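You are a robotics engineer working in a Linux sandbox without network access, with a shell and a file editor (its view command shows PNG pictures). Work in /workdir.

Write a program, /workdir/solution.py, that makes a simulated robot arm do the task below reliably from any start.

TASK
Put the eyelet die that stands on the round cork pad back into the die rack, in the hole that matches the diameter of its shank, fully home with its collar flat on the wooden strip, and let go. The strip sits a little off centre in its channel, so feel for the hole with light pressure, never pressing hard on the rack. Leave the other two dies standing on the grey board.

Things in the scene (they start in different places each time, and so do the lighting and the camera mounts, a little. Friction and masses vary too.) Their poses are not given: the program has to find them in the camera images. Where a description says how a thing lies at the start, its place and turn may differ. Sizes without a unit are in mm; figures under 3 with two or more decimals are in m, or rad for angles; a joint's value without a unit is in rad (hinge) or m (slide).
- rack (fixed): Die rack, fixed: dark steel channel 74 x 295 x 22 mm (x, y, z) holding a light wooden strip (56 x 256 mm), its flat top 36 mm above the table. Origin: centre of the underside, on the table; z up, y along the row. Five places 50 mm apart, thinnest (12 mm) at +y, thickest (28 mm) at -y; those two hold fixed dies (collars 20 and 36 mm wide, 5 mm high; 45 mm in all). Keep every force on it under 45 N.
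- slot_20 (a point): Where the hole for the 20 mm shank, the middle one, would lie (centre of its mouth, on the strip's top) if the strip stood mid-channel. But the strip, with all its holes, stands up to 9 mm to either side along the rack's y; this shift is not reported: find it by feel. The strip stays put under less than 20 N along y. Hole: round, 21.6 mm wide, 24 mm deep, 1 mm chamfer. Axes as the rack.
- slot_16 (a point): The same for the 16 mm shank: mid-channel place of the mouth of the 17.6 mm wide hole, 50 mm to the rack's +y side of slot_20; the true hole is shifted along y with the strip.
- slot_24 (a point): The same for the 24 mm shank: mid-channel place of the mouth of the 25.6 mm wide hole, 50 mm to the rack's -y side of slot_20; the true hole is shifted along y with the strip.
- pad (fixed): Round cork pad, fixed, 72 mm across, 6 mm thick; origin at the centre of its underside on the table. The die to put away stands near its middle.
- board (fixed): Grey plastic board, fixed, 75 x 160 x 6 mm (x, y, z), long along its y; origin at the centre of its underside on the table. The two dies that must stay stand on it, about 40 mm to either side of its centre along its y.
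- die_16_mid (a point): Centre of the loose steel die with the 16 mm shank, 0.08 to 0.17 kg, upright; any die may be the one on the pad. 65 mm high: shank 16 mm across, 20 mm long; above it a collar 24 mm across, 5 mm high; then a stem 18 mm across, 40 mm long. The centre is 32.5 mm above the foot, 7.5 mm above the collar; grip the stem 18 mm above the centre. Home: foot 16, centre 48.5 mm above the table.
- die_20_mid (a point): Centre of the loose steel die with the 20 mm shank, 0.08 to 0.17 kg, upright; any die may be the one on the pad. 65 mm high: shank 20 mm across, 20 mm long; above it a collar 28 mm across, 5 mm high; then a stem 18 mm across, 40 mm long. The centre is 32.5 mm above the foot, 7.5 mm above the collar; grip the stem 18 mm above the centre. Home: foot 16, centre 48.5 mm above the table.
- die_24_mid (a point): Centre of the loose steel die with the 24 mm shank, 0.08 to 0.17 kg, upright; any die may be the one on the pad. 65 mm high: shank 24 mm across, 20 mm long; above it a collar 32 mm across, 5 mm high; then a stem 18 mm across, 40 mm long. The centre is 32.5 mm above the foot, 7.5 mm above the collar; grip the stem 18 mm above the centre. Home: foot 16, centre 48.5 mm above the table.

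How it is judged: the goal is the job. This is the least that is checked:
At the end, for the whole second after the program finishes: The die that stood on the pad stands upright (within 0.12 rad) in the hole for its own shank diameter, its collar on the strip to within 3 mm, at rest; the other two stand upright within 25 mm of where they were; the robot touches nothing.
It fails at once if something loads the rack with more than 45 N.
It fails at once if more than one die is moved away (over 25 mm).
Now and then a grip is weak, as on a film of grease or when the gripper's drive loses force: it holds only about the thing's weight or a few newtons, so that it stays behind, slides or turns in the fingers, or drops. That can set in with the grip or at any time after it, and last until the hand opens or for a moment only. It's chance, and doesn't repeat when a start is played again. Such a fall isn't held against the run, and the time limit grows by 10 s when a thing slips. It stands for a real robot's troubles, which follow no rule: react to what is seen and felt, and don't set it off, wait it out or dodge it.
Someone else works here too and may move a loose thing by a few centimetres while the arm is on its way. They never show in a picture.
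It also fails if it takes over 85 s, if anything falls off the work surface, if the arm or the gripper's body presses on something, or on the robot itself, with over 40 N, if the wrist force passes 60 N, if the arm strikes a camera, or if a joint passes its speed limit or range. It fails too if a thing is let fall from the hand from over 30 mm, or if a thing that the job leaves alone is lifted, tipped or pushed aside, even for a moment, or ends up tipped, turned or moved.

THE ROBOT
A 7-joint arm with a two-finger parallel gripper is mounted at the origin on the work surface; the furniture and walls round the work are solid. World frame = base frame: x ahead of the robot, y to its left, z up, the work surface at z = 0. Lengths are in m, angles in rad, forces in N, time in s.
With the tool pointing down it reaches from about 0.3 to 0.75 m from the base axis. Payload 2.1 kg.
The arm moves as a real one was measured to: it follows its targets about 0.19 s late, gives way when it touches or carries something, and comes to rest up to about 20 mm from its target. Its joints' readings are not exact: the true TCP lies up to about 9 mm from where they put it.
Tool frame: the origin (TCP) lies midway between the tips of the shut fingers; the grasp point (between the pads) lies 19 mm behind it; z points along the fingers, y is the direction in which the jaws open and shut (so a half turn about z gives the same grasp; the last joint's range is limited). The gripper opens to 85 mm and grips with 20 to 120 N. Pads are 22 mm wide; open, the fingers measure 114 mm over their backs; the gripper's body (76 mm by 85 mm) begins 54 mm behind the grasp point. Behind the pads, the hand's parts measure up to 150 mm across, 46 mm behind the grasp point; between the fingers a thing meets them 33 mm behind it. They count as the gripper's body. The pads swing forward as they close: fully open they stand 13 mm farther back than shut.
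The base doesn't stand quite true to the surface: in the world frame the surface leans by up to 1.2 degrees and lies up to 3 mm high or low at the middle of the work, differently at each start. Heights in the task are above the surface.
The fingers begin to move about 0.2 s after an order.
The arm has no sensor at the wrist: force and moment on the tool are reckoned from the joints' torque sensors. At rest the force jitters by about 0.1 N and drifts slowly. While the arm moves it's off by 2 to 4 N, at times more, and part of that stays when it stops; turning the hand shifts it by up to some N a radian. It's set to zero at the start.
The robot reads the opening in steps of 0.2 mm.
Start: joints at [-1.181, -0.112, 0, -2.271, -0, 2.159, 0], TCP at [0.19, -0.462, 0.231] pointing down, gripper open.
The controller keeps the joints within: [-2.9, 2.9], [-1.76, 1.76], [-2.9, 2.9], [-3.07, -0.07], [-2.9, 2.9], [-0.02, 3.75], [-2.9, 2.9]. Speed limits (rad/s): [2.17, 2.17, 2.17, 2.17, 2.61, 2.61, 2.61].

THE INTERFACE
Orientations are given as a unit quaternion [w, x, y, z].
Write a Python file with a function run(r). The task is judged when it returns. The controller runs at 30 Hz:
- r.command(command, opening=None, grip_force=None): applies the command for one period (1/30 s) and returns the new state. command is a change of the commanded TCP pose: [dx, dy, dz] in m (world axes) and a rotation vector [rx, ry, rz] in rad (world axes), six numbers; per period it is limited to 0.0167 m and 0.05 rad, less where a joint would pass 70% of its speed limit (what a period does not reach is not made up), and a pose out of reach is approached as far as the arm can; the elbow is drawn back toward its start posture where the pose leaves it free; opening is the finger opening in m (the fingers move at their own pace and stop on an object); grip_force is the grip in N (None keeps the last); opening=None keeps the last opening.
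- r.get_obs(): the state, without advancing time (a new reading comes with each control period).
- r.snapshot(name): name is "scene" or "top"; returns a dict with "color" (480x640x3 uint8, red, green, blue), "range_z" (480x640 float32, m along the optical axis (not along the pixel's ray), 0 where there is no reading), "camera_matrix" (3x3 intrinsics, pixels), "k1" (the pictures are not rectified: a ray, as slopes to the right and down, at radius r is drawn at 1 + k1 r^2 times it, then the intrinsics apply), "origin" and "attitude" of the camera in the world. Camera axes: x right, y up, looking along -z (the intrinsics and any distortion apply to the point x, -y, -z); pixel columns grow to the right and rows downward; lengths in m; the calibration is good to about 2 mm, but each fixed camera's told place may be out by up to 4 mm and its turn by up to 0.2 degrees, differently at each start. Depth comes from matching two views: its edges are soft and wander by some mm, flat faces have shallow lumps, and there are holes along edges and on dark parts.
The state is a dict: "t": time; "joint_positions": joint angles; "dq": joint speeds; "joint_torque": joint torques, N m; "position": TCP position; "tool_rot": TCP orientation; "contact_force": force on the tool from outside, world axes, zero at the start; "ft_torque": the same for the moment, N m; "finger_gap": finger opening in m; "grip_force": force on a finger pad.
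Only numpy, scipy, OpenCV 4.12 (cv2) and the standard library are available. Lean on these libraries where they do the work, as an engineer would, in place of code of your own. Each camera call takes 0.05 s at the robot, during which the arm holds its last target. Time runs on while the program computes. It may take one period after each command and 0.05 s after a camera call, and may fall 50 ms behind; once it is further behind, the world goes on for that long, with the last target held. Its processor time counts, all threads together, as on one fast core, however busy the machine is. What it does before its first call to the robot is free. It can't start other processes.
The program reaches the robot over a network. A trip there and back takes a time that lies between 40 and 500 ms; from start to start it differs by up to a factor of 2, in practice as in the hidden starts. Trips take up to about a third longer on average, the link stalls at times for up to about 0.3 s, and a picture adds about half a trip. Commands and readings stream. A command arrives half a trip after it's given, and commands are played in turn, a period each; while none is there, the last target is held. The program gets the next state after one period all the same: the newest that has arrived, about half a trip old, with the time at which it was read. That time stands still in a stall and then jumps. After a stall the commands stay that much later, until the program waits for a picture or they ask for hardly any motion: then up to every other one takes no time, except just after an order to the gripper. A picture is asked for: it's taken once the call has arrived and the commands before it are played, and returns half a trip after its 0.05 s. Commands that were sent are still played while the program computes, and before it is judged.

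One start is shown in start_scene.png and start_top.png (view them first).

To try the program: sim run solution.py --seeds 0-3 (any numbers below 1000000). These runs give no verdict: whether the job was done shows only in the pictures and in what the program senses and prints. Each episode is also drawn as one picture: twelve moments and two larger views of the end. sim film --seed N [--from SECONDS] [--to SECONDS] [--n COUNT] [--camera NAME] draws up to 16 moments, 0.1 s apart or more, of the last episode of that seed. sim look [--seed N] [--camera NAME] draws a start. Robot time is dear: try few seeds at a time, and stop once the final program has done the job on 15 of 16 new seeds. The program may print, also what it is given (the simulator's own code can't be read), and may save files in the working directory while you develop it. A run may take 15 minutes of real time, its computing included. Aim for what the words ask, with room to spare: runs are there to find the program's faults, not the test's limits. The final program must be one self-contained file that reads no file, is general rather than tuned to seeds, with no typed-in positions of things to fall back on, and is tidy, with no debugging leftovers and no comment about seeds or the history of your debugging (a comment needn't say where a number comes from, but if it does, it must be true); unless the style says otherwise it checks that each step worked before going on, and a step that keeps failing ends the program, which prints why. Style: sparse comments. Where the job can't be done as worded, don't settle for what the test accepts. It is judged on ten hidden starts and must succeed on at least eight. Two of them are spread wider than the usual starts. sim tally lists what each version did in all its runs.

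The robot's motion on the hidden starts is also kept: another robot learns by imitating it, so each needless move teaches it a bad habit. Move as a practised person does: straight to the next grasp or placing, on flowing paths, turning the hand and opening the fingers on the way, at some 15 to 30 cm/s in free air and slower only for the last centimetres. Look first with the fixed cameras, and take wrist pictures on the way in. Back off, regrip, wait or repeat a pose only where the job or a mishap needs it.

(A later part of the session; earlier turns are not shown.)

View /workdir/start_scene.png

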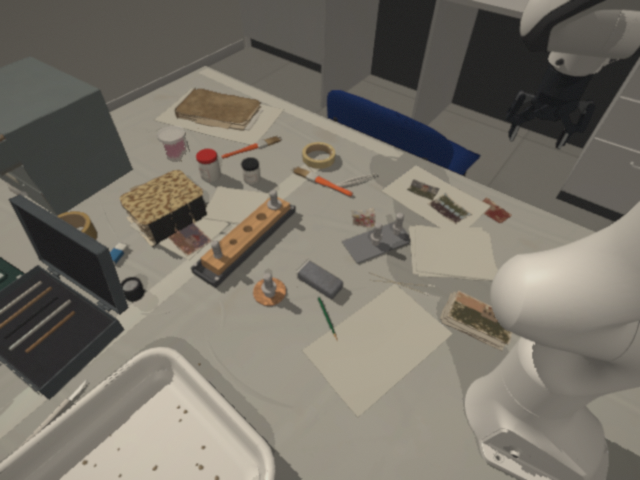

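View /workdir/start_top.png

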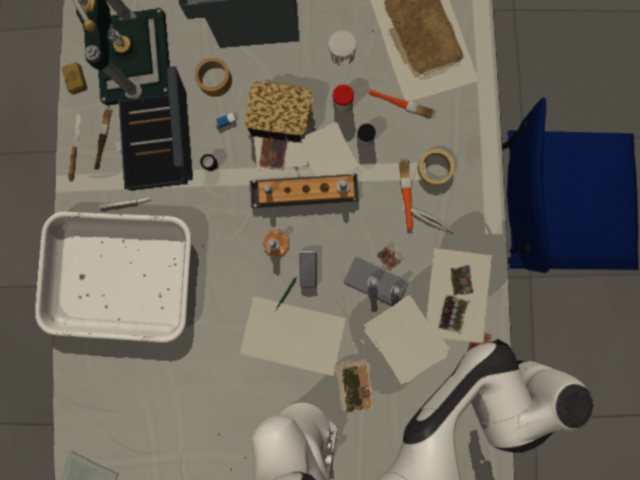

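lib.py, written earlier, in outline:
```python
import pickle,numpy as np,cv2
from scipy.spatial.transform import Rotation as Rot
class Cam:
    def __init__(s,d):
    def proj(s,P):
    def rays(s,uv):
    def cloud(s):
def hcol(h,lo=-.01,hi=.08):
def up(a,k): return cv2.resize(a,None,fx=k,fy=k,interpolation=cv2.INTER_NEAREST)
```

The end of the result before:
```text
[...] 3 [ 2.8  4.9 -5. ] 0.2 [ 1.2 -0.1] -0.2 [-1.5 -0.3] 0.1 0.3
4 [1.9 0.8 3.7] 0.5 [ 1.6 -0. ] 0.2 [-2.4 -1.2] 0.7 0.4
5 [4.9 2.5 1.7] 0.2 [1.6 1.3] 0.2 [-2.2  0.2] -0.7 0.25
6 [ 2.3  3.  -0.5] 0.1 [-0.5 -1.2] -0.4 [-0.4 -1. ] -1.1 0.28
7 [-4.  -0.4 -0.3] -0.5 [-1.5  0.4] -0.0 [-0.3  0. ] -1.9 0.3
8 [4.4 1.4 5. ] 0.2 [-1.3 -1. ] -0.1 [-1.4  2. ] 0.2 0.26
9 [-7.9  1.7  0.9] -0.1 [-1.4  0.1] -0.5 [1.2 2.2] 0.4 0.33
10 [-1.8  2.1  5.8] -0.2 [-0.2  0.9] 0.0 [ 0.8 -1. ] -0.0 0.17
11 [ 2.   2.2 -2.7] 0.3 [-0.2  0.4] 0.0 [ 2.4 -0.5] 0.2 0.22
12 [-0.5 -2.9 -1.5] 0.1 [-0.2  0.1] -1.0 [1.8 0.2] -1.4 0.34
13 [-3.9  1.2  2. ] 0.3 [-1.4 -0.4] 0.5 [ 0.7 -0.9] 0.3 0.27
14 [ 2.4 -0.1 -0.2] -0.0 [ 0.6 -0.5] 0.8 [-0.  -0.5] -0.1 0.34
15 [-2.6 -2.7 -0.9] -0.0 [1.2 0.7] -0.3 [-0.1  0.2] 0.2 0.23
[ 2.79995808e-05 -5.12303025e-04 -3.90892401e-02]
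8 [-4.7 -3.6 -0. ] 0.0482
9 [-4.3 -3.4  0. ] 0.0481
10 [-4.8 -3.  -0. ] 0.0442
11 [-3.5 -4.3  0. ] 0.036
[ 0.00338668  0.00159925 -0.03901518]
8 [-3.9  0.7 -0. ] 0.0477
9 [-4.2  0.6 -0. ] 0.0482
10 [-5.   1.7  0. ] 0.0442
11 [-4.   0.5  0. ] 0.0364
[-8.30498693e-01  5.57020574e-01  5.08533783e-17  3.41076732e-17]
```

```bash
cd /workdir; cat > wrap.py <<'E'

import pickle
_run=run
class Rec:
    def __init__(s,r): s.r=r;s.log=[];s.shots=[];s.c=r.get_obs()['position'].copy();s.marks=[]
    def get_obs(s): return s.r.get_obs()
    def command(s,c,**k):
        s.c=s.c+c[:3];o=s.r.command(c,**k);s.log.append((s.c,o));return o
    def snapshot(s,n):
        z=s.r.snapshot(n);s.shots.append((n,z,s.r.get_obs()));return z
def run(r):
    R=Rec(r)
    def trace(name):
        f=getattr(Job,name)
        def g(self,*a,**k):
            R.job=self;v=f(self,*a,**k);arm=self.arm;x=''
            if self.grip is not None and name in('carry','locate','line_up','press','feel','pick'):
                x='foot-hole %s grip %s'%(((self.foot()-self.hole)*1e3).round(1),(self.grip*1e3).round(1))
            print('  %-8s t=%.1f lag=%d gap=%.1f gf=%.0f'%(name,arm.state['t'],arm.lag,arm.gap*1e3,arm.state['grip_force']),x);R.marks.append((name,len(R.log)))
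            return v
        setattr(Job,name,g)
    for n in('approach','pick','carry','locate','line_up','press','feel','let_go','search','stand_up'):
        if hasattr(Job,n): trace(n)
    try: _run(R)
    finally:
        key=int(R.shots[0][1]['origin'][0]*1e5);print('  key',key)
        pickle.dump(dict(log=R.log,shots=R.shots,marks=R.marks,hole=R.job.hole,shank=R.job.shank),open('data/r_%d.pkl'%key,'wb'))
E
cat solution.py wrap.py > x.py; sim run x.py --seeds 2-7
```

```text
seed 2: ran (8.62 s, 0.2 s of it while the program computed)
  peaks (forces smoothed over 0.04 s; joint_speed as a share of its limit): {'wrist_N': 3.64, 'joint_speed': 0.27}
  printed:
    shank seen as 24.7 mm: going for the 24 mm hole
      approach t=3.8 lag=13 gap=55.9 gf=0 
      pick     t=6.2 lag=13 gap=16.5 gf=59 foot-hole [-278.4  158.1  -28.1] grip [-1.9  1.4 35.4]
    stopped: the die slipped out of the fingers
      key 40748
seed 3: ran (40.12 s, 0.17 s of it while the program computed)
  peaks (forces smoothed over 0.04 s; joint_speed as a share of its limit): {'wrist_N': 13.76, 'joint_speed': 0.36}
  printed:
    shank seen as 15.9 mm: going for the 16 mm hole
      approach t=4.1 lag=13 gap=55.9 gf=0 
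      pick     t=6.4 lag=13 gap=16.5 gf=59 foot-hole [-179.   162.6  -33.7] grip [-2.2 -1.1 35.9]
      carry    t=8.7 lag=14 gap=16.5 gf=59 foot-hole [-20.3  -5.6  27.2] grip [-2.2 -1.1 35.9]
      locate   t=9.0 lag=14 gap=16.5 gf=59 foot-hole [-22.5  -7.    9.6] grip [-4.6  3.7 37.9]
      line_up  t=10.8 lag=14 gap=16.5 gf=59 foot-hole [-0.4 -0.5  2. ] grip [-4.6  3.7 37.9]
      press    t=11.8 lag=14 gap=16.5 gf=60 foot-hole [-1.4 -0.3 -3.5] grip [-4.6  3.7 37.9]
    feeling for the hole
      locate   t=12.1 lag=14 gap=16.5 gf=59 foot-hole [-0.4  0.7 -0. ] grip [-4.5  2.2 17.1]
      feel     t=16.9 lag=14 gap=16.5 gf=59 foot-hole [ 0.2  0.5 -1. ] grip [-4.5  2.2 17.1]
      press    t=17.4 lag=14 gap=16.5 gf=59 foot-hole [ 0.2  0.5 -1. ] grip [-4.5  2.2 17.1]
    feeling for the hole
      locate   t=17.7 lag=14 gap=16.5 gf=59 foot-hole [-2.1  3.   0. ] grip [-7.9  1.9 16. ]
      feel     t=25.6 lag=14 gap=16.5 gf=60 foot-hole [-1.3  2.4  0.1] grip [-7.9  1.9 16. ]
      press    t=26.1 lag=14 gap=16.5 gf=60 foot-hole [-1.4  2.5  0. ] grip [-7.9  1.9 16. ]
    feeling for the hole
      locate   t=26.4 lag=14 gap=16.5 gf=60 foot-hole [-2.1  2.2 -0. ] grip [-8.2  2.6 16.1]
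      feel     t=38.1 lag=14 gap=16.5 gf=60 foot-hole [-1.7  1.8  0.1] grip [-8.2  2.6 16.1]
      press    t=38.6 lag=14 gap=16.5 gf=60 foot-hole [-1.7  1.9  0.1] grip [-8.2  2.6 16.1]
    stopped: the die does not go into its hole
      key 40039
seed 4: ran (24.42 s, 0.24 s of it while the program computed)
  peaks (forces smoothed over 0.04 s; joint_speed as a share of its limit): {'wrist_N': 9.92, 'joint_speed': 0.29}
  printed:
    shank seen as 24.4 mm: going for the 24 mm hole
      approach t=4.3 lag=16 gap=55.9 gf=0 
      pick     t=6.8 lag=16 gap=16.5 gf=59 foot-hole [-153.    72.7  -28. ] grip [-0.8  0.  32.5]
      carry    t=8.6 lag=16 gap=16.5 gf=58 foot-hole [-21.5   1.7  32.7] grip [-0.8  0.  32.5]
      locate   t=9.0 lag=16 gap=16.5 gf=58 foot-hole [-21.3  -1.8   9.5] grip [-2.6  6.9 34.3]
      line_up  t=10.9 lag=16 gap=16.5 gf=58 foot-hole [-0.2 -0.7  0.1] grip [-2.6  6.9 34.3]
      press    t=11.9 lag=16 gap=16.5 gf=59 foot-hole [-0.1 -0.9 -1.6] grip [-2.6  6.9 34.3]
    feeling for the hole
      locate   t=12.4 lag=16 gap=16.5 gf=59 foot-hole [ 2.4 -0.1  0. ] grip [-2.   4.5 32.5]
      feel     t=17.2 lag=16 gap=16.5 gf=59 foot-hole [2.4 0.  0. ] grip [-2.   4.5 32.5]
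      press    t=17.8 lag=16 gap=16.5 gf=59 foot-hole [ 2.4 -0.   0. ] grip [-2.   4.5 32.5]
    feeling for the hole
      locate   t=18.2 lag=16 gap=16.5 gf=59 foot-hole [ 2.4 -0.2 -0. ] grip [-1.9  4.5 32.6]
      feel     t=19.9 lag=16 gap=16.5 gf=59 foot-hole [-0.2 -1.  -7.1] grip [-1.9  4.5 32.6]
      press    t=20.9 lag=16 gap=16.5 gf=59 foot-hole [  0.2  -1.  -18.8] grip [-1.9  4.5 32.6]
      let_go   t=22.5 lag=16 gap=39.9 gf=0 
    home True
      key 44564
seed 5: ran (29.83 s, 0.23 s of it while the program computed)
  peaks (forces smoothed over 0.04 s; joint_speed as a share of its limit): {'wrist_N': 8.67, 'joint_speed': 0.35}
  printed:
    shank seen as 19.9 mm: going for the 20 mm hole
      approach t=4.3 lag=15 gap=55.9 gf=0 
      pick     t=6.6 lag=15 gap=16.5 gf=59 foot-hole [-116.9   34.1  -29.2] grip [-1.8 -1.8 31.5]
      carry    t=8.2 lag=15 gap=16.5 gf=58 foot-hole [-21.3  -0.9  33.6] grip [-1.8 -1.8 31.5]
      locate   t=8.6 lag=15 gap=16.5 gf=58 foot-hole [-17.4  -0.2  10.6] grip [-3.8  2.3 33.5]
      line_up  t=10.3 lag=15 gap=16.5 gf=58 foot-hole [-0.6  0.   0. ] grip [-3.8  2.3 33.5]
      press    t=11.2 lag=15 gap=16.5 gf=59 foot-hole [ 0.7  0.  -1. ] grip [-3.8  2.3 33.5]
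    feeling for the hole
      locate   t=11.7 lag=15 gap=16.5 gf=59 foot-hole [ 4.6  0.  -0. ] grip [-1.4 -0.7 32.5]
      feel     t=16.5 lag=15 gap=16.5 gf=59 foot-hole [4.7 1.6 0.1] grip [-1.4 -0.7 32.5]
      press    t=17.0 lag=15 gap=16.5 gf=59 foot-hole [4.8 1.5 0.1] grip [-1.4 -0.7 32.5]
    feeling for the hole
      locate   t=17.5 lag=15 gap=16.5 gf=59 foot-hole [4.8 1.3 0. ] grip [-1.2 -0.6 32.6]
      feel     t=25.4 lag=15 gap=16.5 gf=59 foot-hole [ 1.6 -0.3 -1.1] grip [-1.2 -0.6 32.6]
      press    t=26.5 lag=15 gap=16.5 gf=59 foot-hole [  1.1  -1.  -19.9] grip [-1.2 -0.6 32.6]
      let_go   t=27.9 lag=15 gap=39.9 gf=0 
    home True
      key 40394
seed 6: ran (19.96 s, 0.23 s of it while the program computed)
  peaks (forces smoothed over 0.04 s; joint_speed as a share of its limit): {'wrist_N': 9.39, 'joint_speed': 0.35}
  printed:
    shank seen as 15.3 mm: going for the 16 mm hole
      approach t=4.7 lag=16 gap=55.9 gf=0 
      pick     t=7.2 lag=16 gap=16.5 gf=59 foot-hole [-192.7  229.5  -26.9] grip [-1.6 -1.3 32.8]
      carry    t=9.5 lag=16 gap=16.5 gf=59 foot-hole [-21.   -3.5  39.3] grip [-1.6 -1.3 32.8]
      locate   t=10.1 lag=16 gap=16.5 gf=59 foot-hole [-18.8  -6.8   7.4] grip [-1.6  1.6 39.7]
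      line_up  t=11.6 lag=16 gap=16.5 gf=59 foot-hole [-0.6  0.4  0.9] grip [-1.6  1.6 39.7]
      press    t=12.8 lag=16 gap=16.5 gf=59 foot-hole [-0.5  1.1 -6.3] grip [-1.6  1.6 39.7]
    feeling for the hole
      locate   t=13.3 lag=16 gap=16.5 gf=60 foot-hole [ 1.2  3.9 -0. ] grip [-3.7  0.2 33.2]
      feel     t=15.3 lag=16 gap=16.5 gf=59 foot-hole [ 0.6 -0.4 -8.9] grip [-3.7  0.2 33.2]
      press    t=16.3 lag=16 gap=16.5 gf=59 foot-hole [  0.9  -0.8 -19.8] grip [-3.7  0.2 33.2]
      let_go   t=17.9 lag=16 gap=39.9 gf=0 
    home True
      key 43193
seed 7: ran (20.42 s, 0.23 s of it while the program computed)
  peaks (forces smoothed over 0.04 s; joint_speed as a share of its limit): {'wrist_N': 9.63, 'joint_speed': 0.42}
  printed:
    shank seen as 15.3 mm: going for the 16 mm hole
      approach t=4.1 lag=14 gap=55.9 gf=0 
      pick     t=6.4 lag=14 gap=16.5 gf=59 foot-hole [-275.9   30.2  -31.7] grip [-1.   1.2 34.1]
      carry    t=8.6 lag=14 gap=16.5 gf=58 foot-hole [-14.6  -0.5  23.1] grip [-1.   1.2 34.1]
      locate   t=8.9 lag=14 gap=16.5 gf=58 foot-hole [-12.5  -2.7   2.9] grip [-0.8  6.2 40.9]
      line_up  t=11.1 lag=14 gap=16.5 gf=58 foot-hole [ 0.6 -1.  -0.6] grip [-0.8  6.2 40.9]
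      press    t=12.2 lag=14 gap=16.5 gf=59 foot-hole [-1.  -1.2 -4.6] grip [-0.8  6.2 40.9]
    feeling for the hole
      locate   t=12.8 lag=14 gap=16.5 gf=60 foot-hole [-1.2  0.4 -0. ] grip [-2.2  5.4 35.9]
      feel     t=16.1 lag=14 gap=16.5 gf=59 foot-hole [ 0.2  0.1 -8.9] grip [-2.2  5.4 35.9]
      press    t=17.1 lag=14 gap=16.5 gf=59 foot-hole [  0.8  -0.4 -19.6] grip [-2.2  5.4 35.9]
      let_go   t=18.6 lag=14 gap=39.9 gf=0 
    home True
      key 41692
seed 2 drawn, picture: /workdir/pics/film_24_2.png
seed 3 drawn, picture: /workdir/pics/film_24_3.png
seed 4 drawn, picture: /workdir/pics/film_24_4.png
seed 5 drawn, picture: /workdir/pics/film_24_5.png
seed 6 drawn, picture: /workdir/pics/film_24_6.png
seed 7 drawn, picture: /workdir/pics/film_24_7.png
6 run
```

```bash
cd /workdir; cat > pl.py <<'E'
from lib import *
import sys
P=[]
for f in sys.argv[2:]:
    e=pickle.load(open(f'data/r_{f}.pkl','rb'));a,b=eval(sys.argv[1]);L=e['log'][int(a*30):int(b*30)]
    t=np.arange(len(L))/30+a;c=np.array([l[0] for l in L]);p=np.array([l[1]['position'] for l in L]);F=np.array([l[1]['contact_force'] for l in L]);h=e['hole']+[0,0,.036]
    print([(n,round(k/30,1)) for n,k in e['marks']])
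    P.append(plot(t,[('xy p: r,g; cmd b,k',(np.c_[p[:,:2]-h[:2],c[:,:2]-h[:2]]*1e3).clip(-30,20)),('z p,c',(np.c_[p[:,2],c[:,2]]*1e3-h[2]*1e3).clip(-50,80)),('F',F)],h=200))
cv2.imwrite('pics/p.png',np.vstack(P))
E
python3 pl.py 5,16 40039 44564 40394; sim film --seed 2 --from 6 --to 8.6 --n 12
```

View /workdir/pics/p.png

```text
[('approach', 3.1), ('pick', 5.4), ('carry', 7.7), ('locate', 7.7), ('line_up', 9.4), ('press', 10.4), ('locate', 10.4), ('feel', 15.2), ('press', 15.7), ('locate', 15.7), ('feel', 23.6), ('press', 24.1), ('locate', 24.1), ('feel', 35.9), ('press', 36.4)]
[('approach', 2.8), ('pick', 5.3), ('carry', 7.0), ('locate', 7.0), ('line_up', 8.9), ('press', 9.9), ('locate', 9.9), ('feel', 14.7), ('press', 15.3), ('locate', 15.3), ('feel', 16.9), ('press', 18.0), ('let_go', 19.5)]
[('approach', 2.8), ('pick', 5.1), ('carry', 6.7), ('locate', 6.7), ('line_up', 8.4), ('press', 9.3), ('locate', 9.3), ('feel', 14.1), ('press', 14.6), ('locate', 14.6), ('feel', 22.5), ('press', 23.6), ('let_go', 25.1)]
picture: /workdir/pics/part_0_2.png
```

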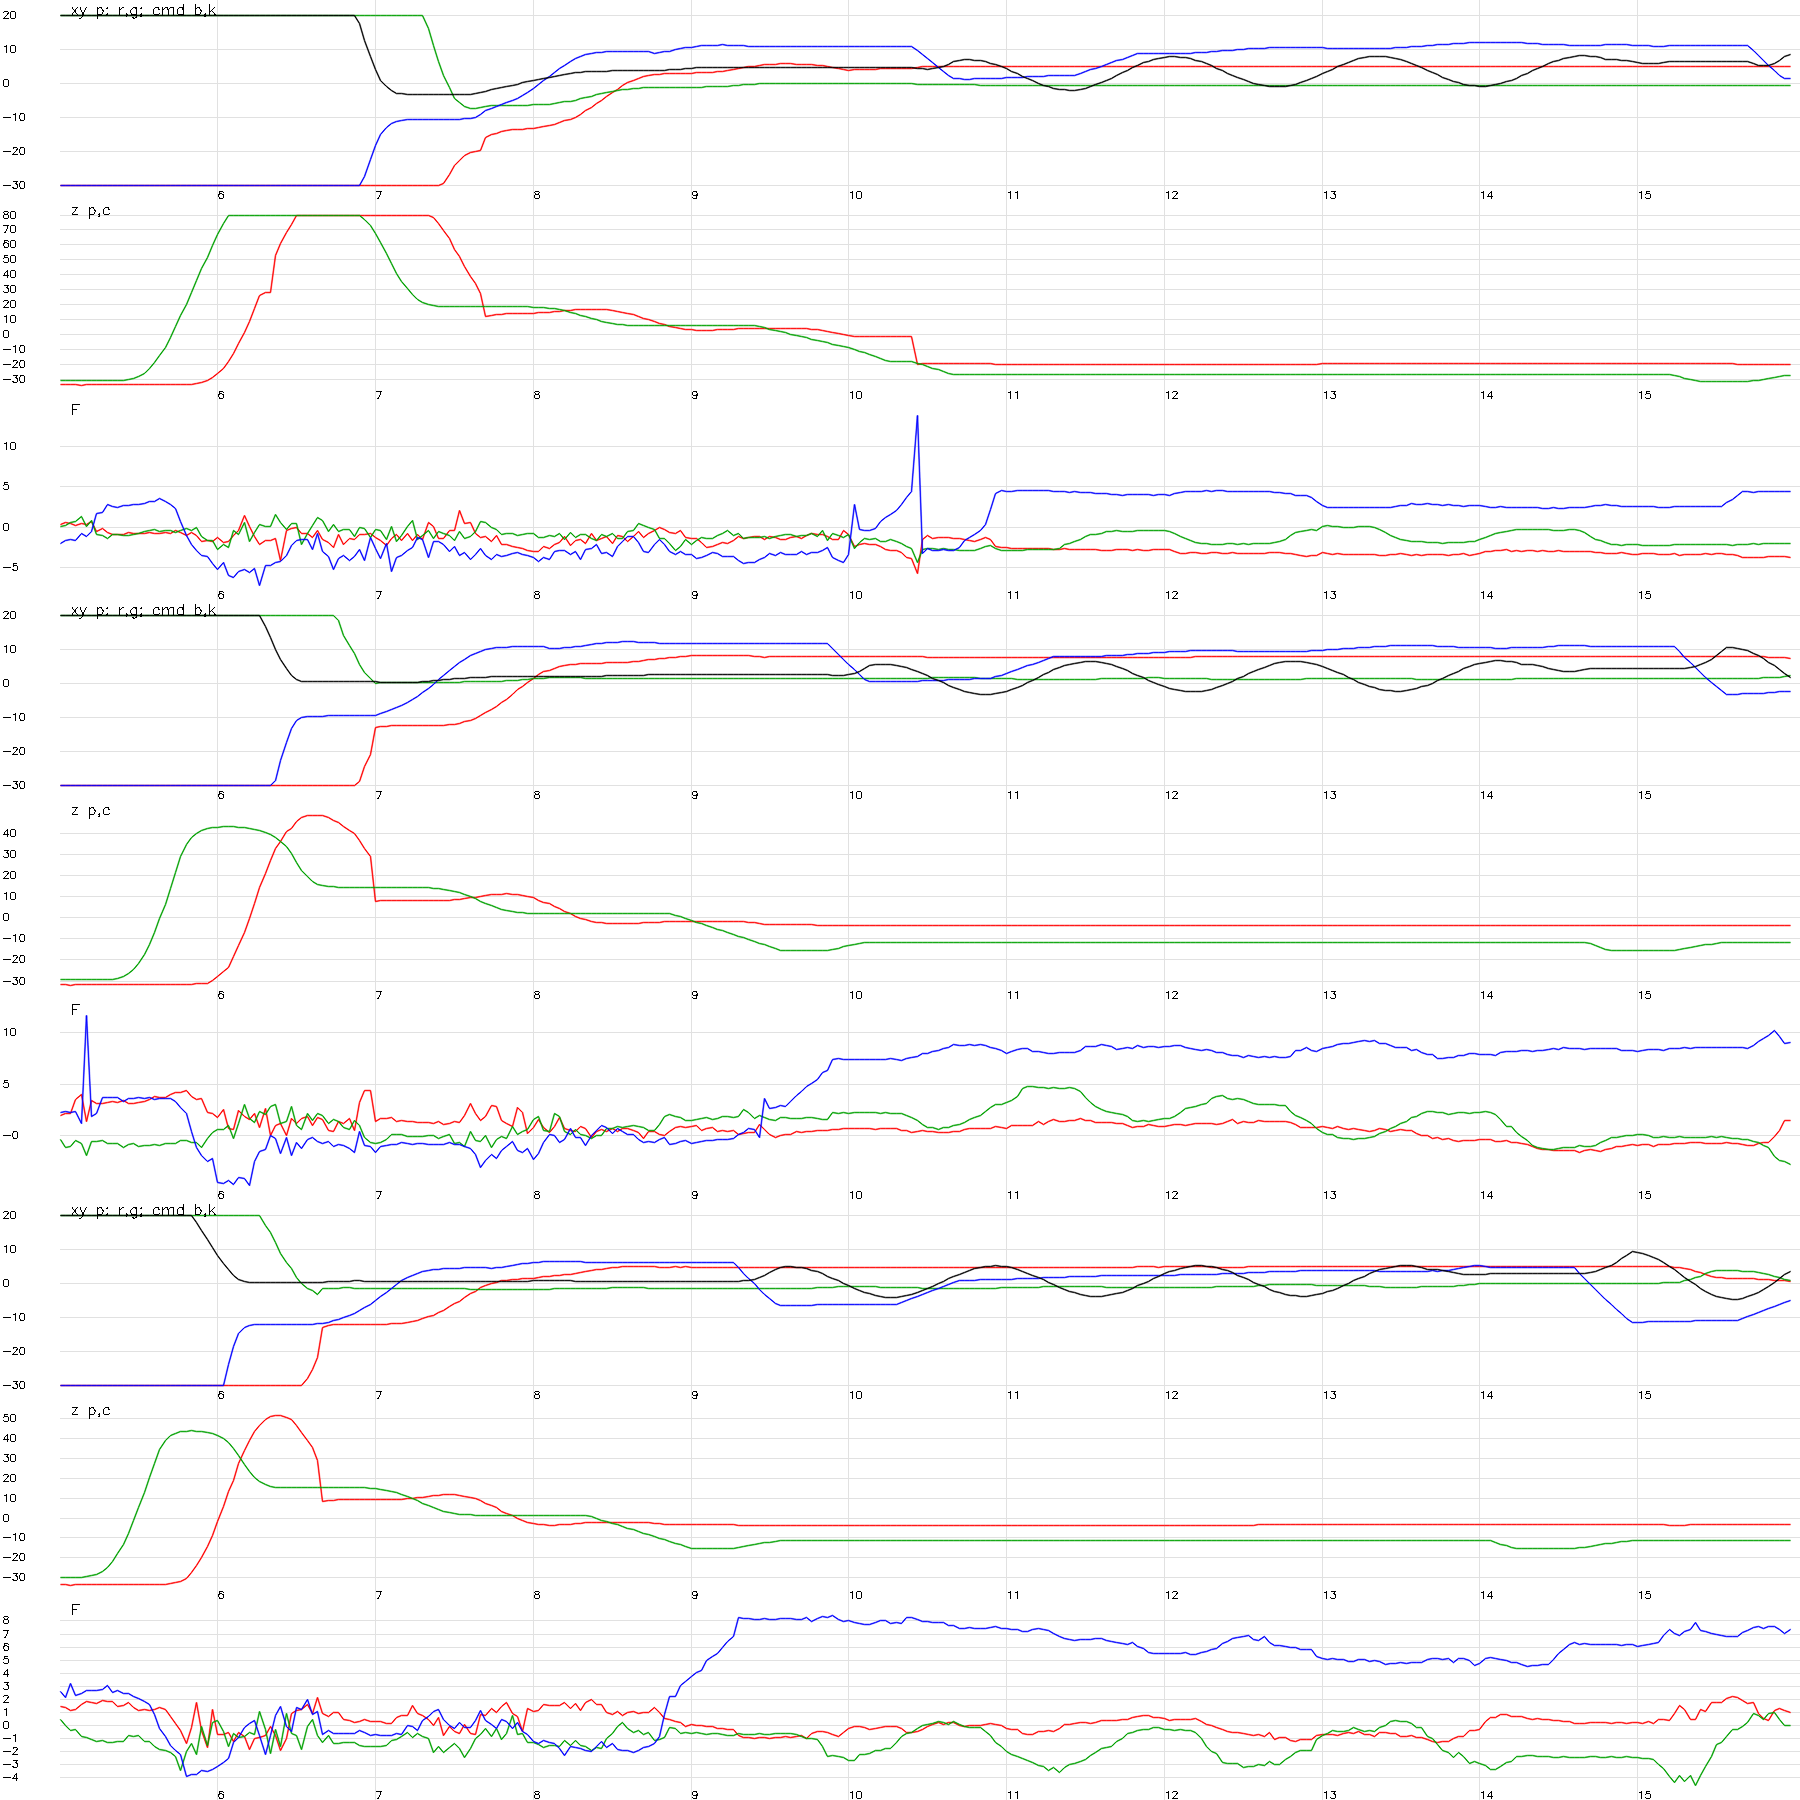

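View /workdir/pics/part_0_2.png

```bash
cd /workdir; python3 - <<'E'
from lib import *
e=pickle.load(open('data/r_40748.pkl','rb'))
for c,o in e['log'][-50:]: print(round(o['t'],2),(c*1e3).round(),(o['position']*1e3).round(),round(o['finger_gap']*1e3,1),round(o['grip_force'],1),o['contact_force'].round(1))
E
sim tally
```

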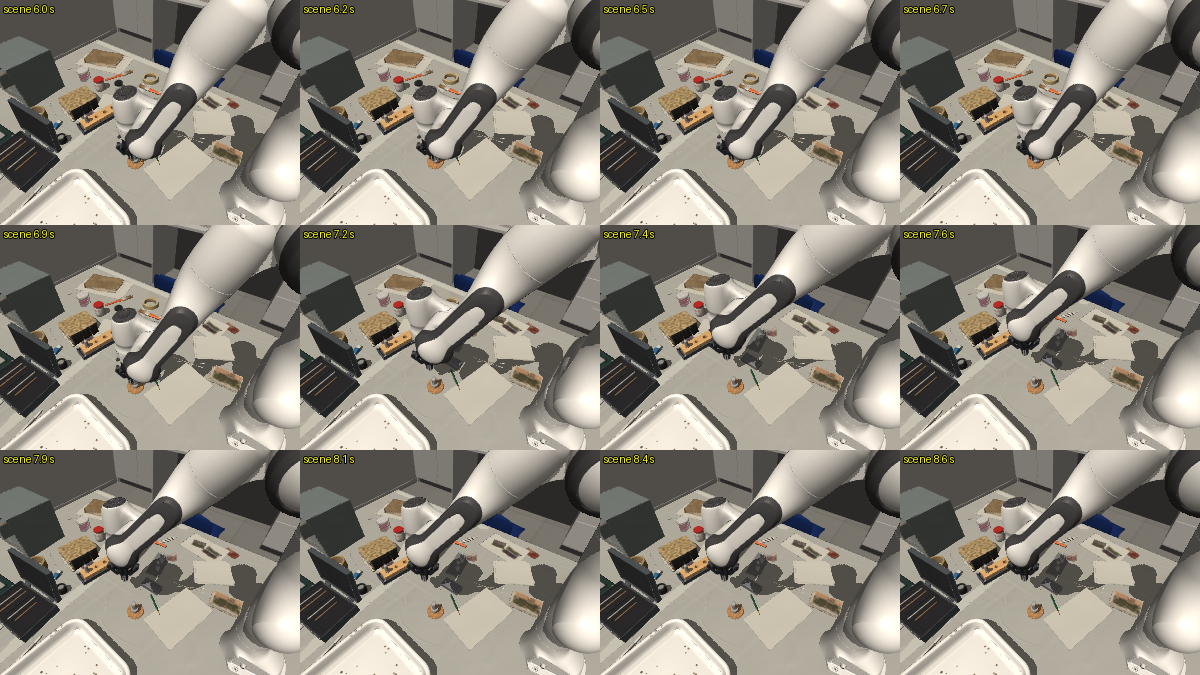

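```text
5.47 [412. 124.  45.] [409. 120.  44.] 55.9 0.0 [-0.8 -0.4  1.1]
5.52 [412. 124.  45.] [409. 121.  44.] 55.9 0.0 [-1.  -0.1  1.3]
5.55 [412. 124.  45.] [409. 121.  44.] 55.9 0.0 [-0.9 -0.5  1.5]
5.58 [412. 124.  45.] [409. 121.  44.] 55.9 0.0 [-1.  -0.   1.4]
5.62 [412. 124.  45.] [409. 122.  44.] 55.9 0.0 [-0.7 -0.4  1.2]
5.65 [412. 124.  45.] [409. 122.  44.] 55.9 0.0 [-0.4 -0.3  1.2]
5.68 [412. 124.  45.] [409. 122.  44.] 55.9 0.0 [-0.4 -0.8  1.3]
5.72 [412. 124.  45.] [408. 122.  44.] 55.9 0.0 [-0.1 -1.   1.5]
5.73 [412. 124.  45.] [408. 123.  44.] 55.9 0.0 [-0.  -1.3  1.6]
5.78 [412. 124.  45.] [408. 123.  44.] 55.9 0.0 [-0.  -1.3  1.8]
5.82 [412. 124.  45.] [408. 123.  43.] 53.5 0.0 [-0.2 -1.2  1.9]
5.83 [412. 124.  45.] [408. 123.  43.] 51.4 0.0 [-0.2 -1.2  2. ]
5.88 [412. 124.  45.] [408. 122.  43.] 45.2 0.0 [-0.3 -1.3  2. ]
5.91 [412. 124.  45.] [408. 122.  43.] 40.4 0.0 [-0.5 -0.6  1.9]
5.95 [412. 124.  45.] [409. 122.  43.] 33.9 0.0 [-0.3 -0.5  1.7]
5.98 [412. 124.  45.] [409. 122.  43.] 28.9 0.0 [-0.5 -0.7  1.9]
6.01 [412. 124.  45.] [409. 122.  43.] 25.3 0.8 [-0.3  0.1  1.7]
6.04 [412. 124.  45.] [409. 122.  43.] 20.3 0.4 [0.3 0.2 1.8]
6.08 [412. 124.  45.] [409. 122.  43.] 16.5 60.0 [-2.9 -0.9  4.9]
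6.11 [412. 124.  45.] [409. 122.  43.] 16.5 58.8 [-0.4  0.5  2.4]
6.14 [412. 124.  45.] [409. 122.  43.] 16.5 58.9 [-0.6  0.2  3.7]
6.17 [412. 124.  45.] [409. 122.  43.] 16.5 58.9 [-0.8  0.1  4.6]
6.21 [412. 124.  45.] [409. 122.  43.] 16.5 58.9 [-1.  -0.1  4.7]
6.25 [412. 124.  45.] [409. 122.  43.] 16.5 59.2 [-0.3 -0.5  3.6]
6.28 [412. 124.  45.] [409. 122.  43.] 16.5 59.2 [-0.1 -0.5  3.5]
6.31 [412. 124.  46.] [409. 122.  43.] 17.2 30.2 [ 1.1 -0.6  1.5]
6.34 [412. 124.  47.] [409. 122.  43.] 17.4 15.4 [ 1.2 -0.6  1.2]
6.38 [412. 124.  50.] [409. 122.  43.] 17.4 13.1 [ 1.  -0.5  1.3]
6.41 [412. 124.  53.] [409. 122.  43.] 17.4 12.5 [ 1.1 -0.4  1.4]
6.44 [412. 124.  57.] [409. 122.  43.] 17.4 12.3 [ 0.9 -0.5  1.4]
6.47 [412. 124.  62.] [409. 122.  43.] 17.4 12.3 [ 0.3 -0.4  0.9]
6.52 [412. 124.  67.] [409. 122.  43.] 17.7 12.3 [ 0.  -0.7  1. ]
6.54 [412. 124.  74.] [409. 122.  43.] 17.7 12.3 [ 0.4 -0.6  1.2]
6.58 [412. 123.  81.] [409. 122.  43.] 17.7 12.3 [ 0.3 -0.6  1.1]
6.62 [413. 123.  88.] [409. 122.  43.] 17.7 12.3 [-0.  -0.3  0.9]
6.63 [415. 122.  96.] [409. 122.  43.] 17.7 12.3 [-0.2 -0.3  1. ]
6.67 [418. 120. 102.] [410. 122.  43.] 17.7 12.2 [-0.1 -0.6  0.1]
6.71 [424. 117. 107.] [410. 122.  43.] 17.7 12.1 [ 0.4 -1.1 -1.7]
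6.74 [430. 113. 110.] [410. 122.  44.] 17.7 12.0 [ 0.9 -0.5 -1.8]
6.78 [437. 109. 112.] [410. 122.  45.] 17.7 11.7 [ 1.  -1.6 -2.5]
6.81 [443. 105. 113.] [411. 123.  46.] 17.7 11.4 [ 1.3 -1.1 -1.6]
6.85 [450. 101. 114.] [412. 123.  48.] 17.4 10.6 [ 0.5 -0.4 -2.4]
6.88 [456.  97. 115.] [412. 123.  51.] 17.4 9.7 [ 1.2  0.4 -2.5]
6.92 [463.  93. 115.] [413. 123.  55.] 17.4 8.6 [-0.9 -0.5 -3.8]
6.94 [469.  88. 116.] [413. 123.  58.] 17.4 7.6 [-1.3  0.4 -3.3]
6.97 [476.  84. 116.] [414. 123.  64.] 17.4 7.4 [-1.2 -0.5 -2.5]
7.01 [482.  80. 117.] [416. 122.  70.] 17.0 10.2 [-1.4 -1.4 -1.2]
7.04 [489.  76. 117.] [419. 121.  77.] 15.8 10.9 [-1.4  1.7 -2.2]
7.08 [496.  72. 117.] [423. 119.  84.] 10.5 0.0 [-1.7 -0.6 -3.1]
7.11 [503.  68. 117.] [427. 116.  91.] 5.0 0.0 [-1.6  0.7 -0.2]
version 1, grab.py: 1 runs, on seeds 0; peak wrist force 0 N, highest fall 0 mm, largest shift of a thing to be left alone 0 mm
version 2, grab.py: 15 runs, on seeds 1-15; peak wrist force 0 N, highest fall 0 mm, largest shift of a thing to be left alone 0 mm
version 3, x.py: 2 runs, on seeds 0-1; peak wrist force 9 N, highest fall 0 mm, largest shift of a thing to be left alone 0 mm
version 4, x.py: 6 runs, on seeds 2-7; peak wrist force 14 N, highest fall 0 mm, largest shift of a thing to be left alone 0 mm
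The program as it stands hasn't run.
```

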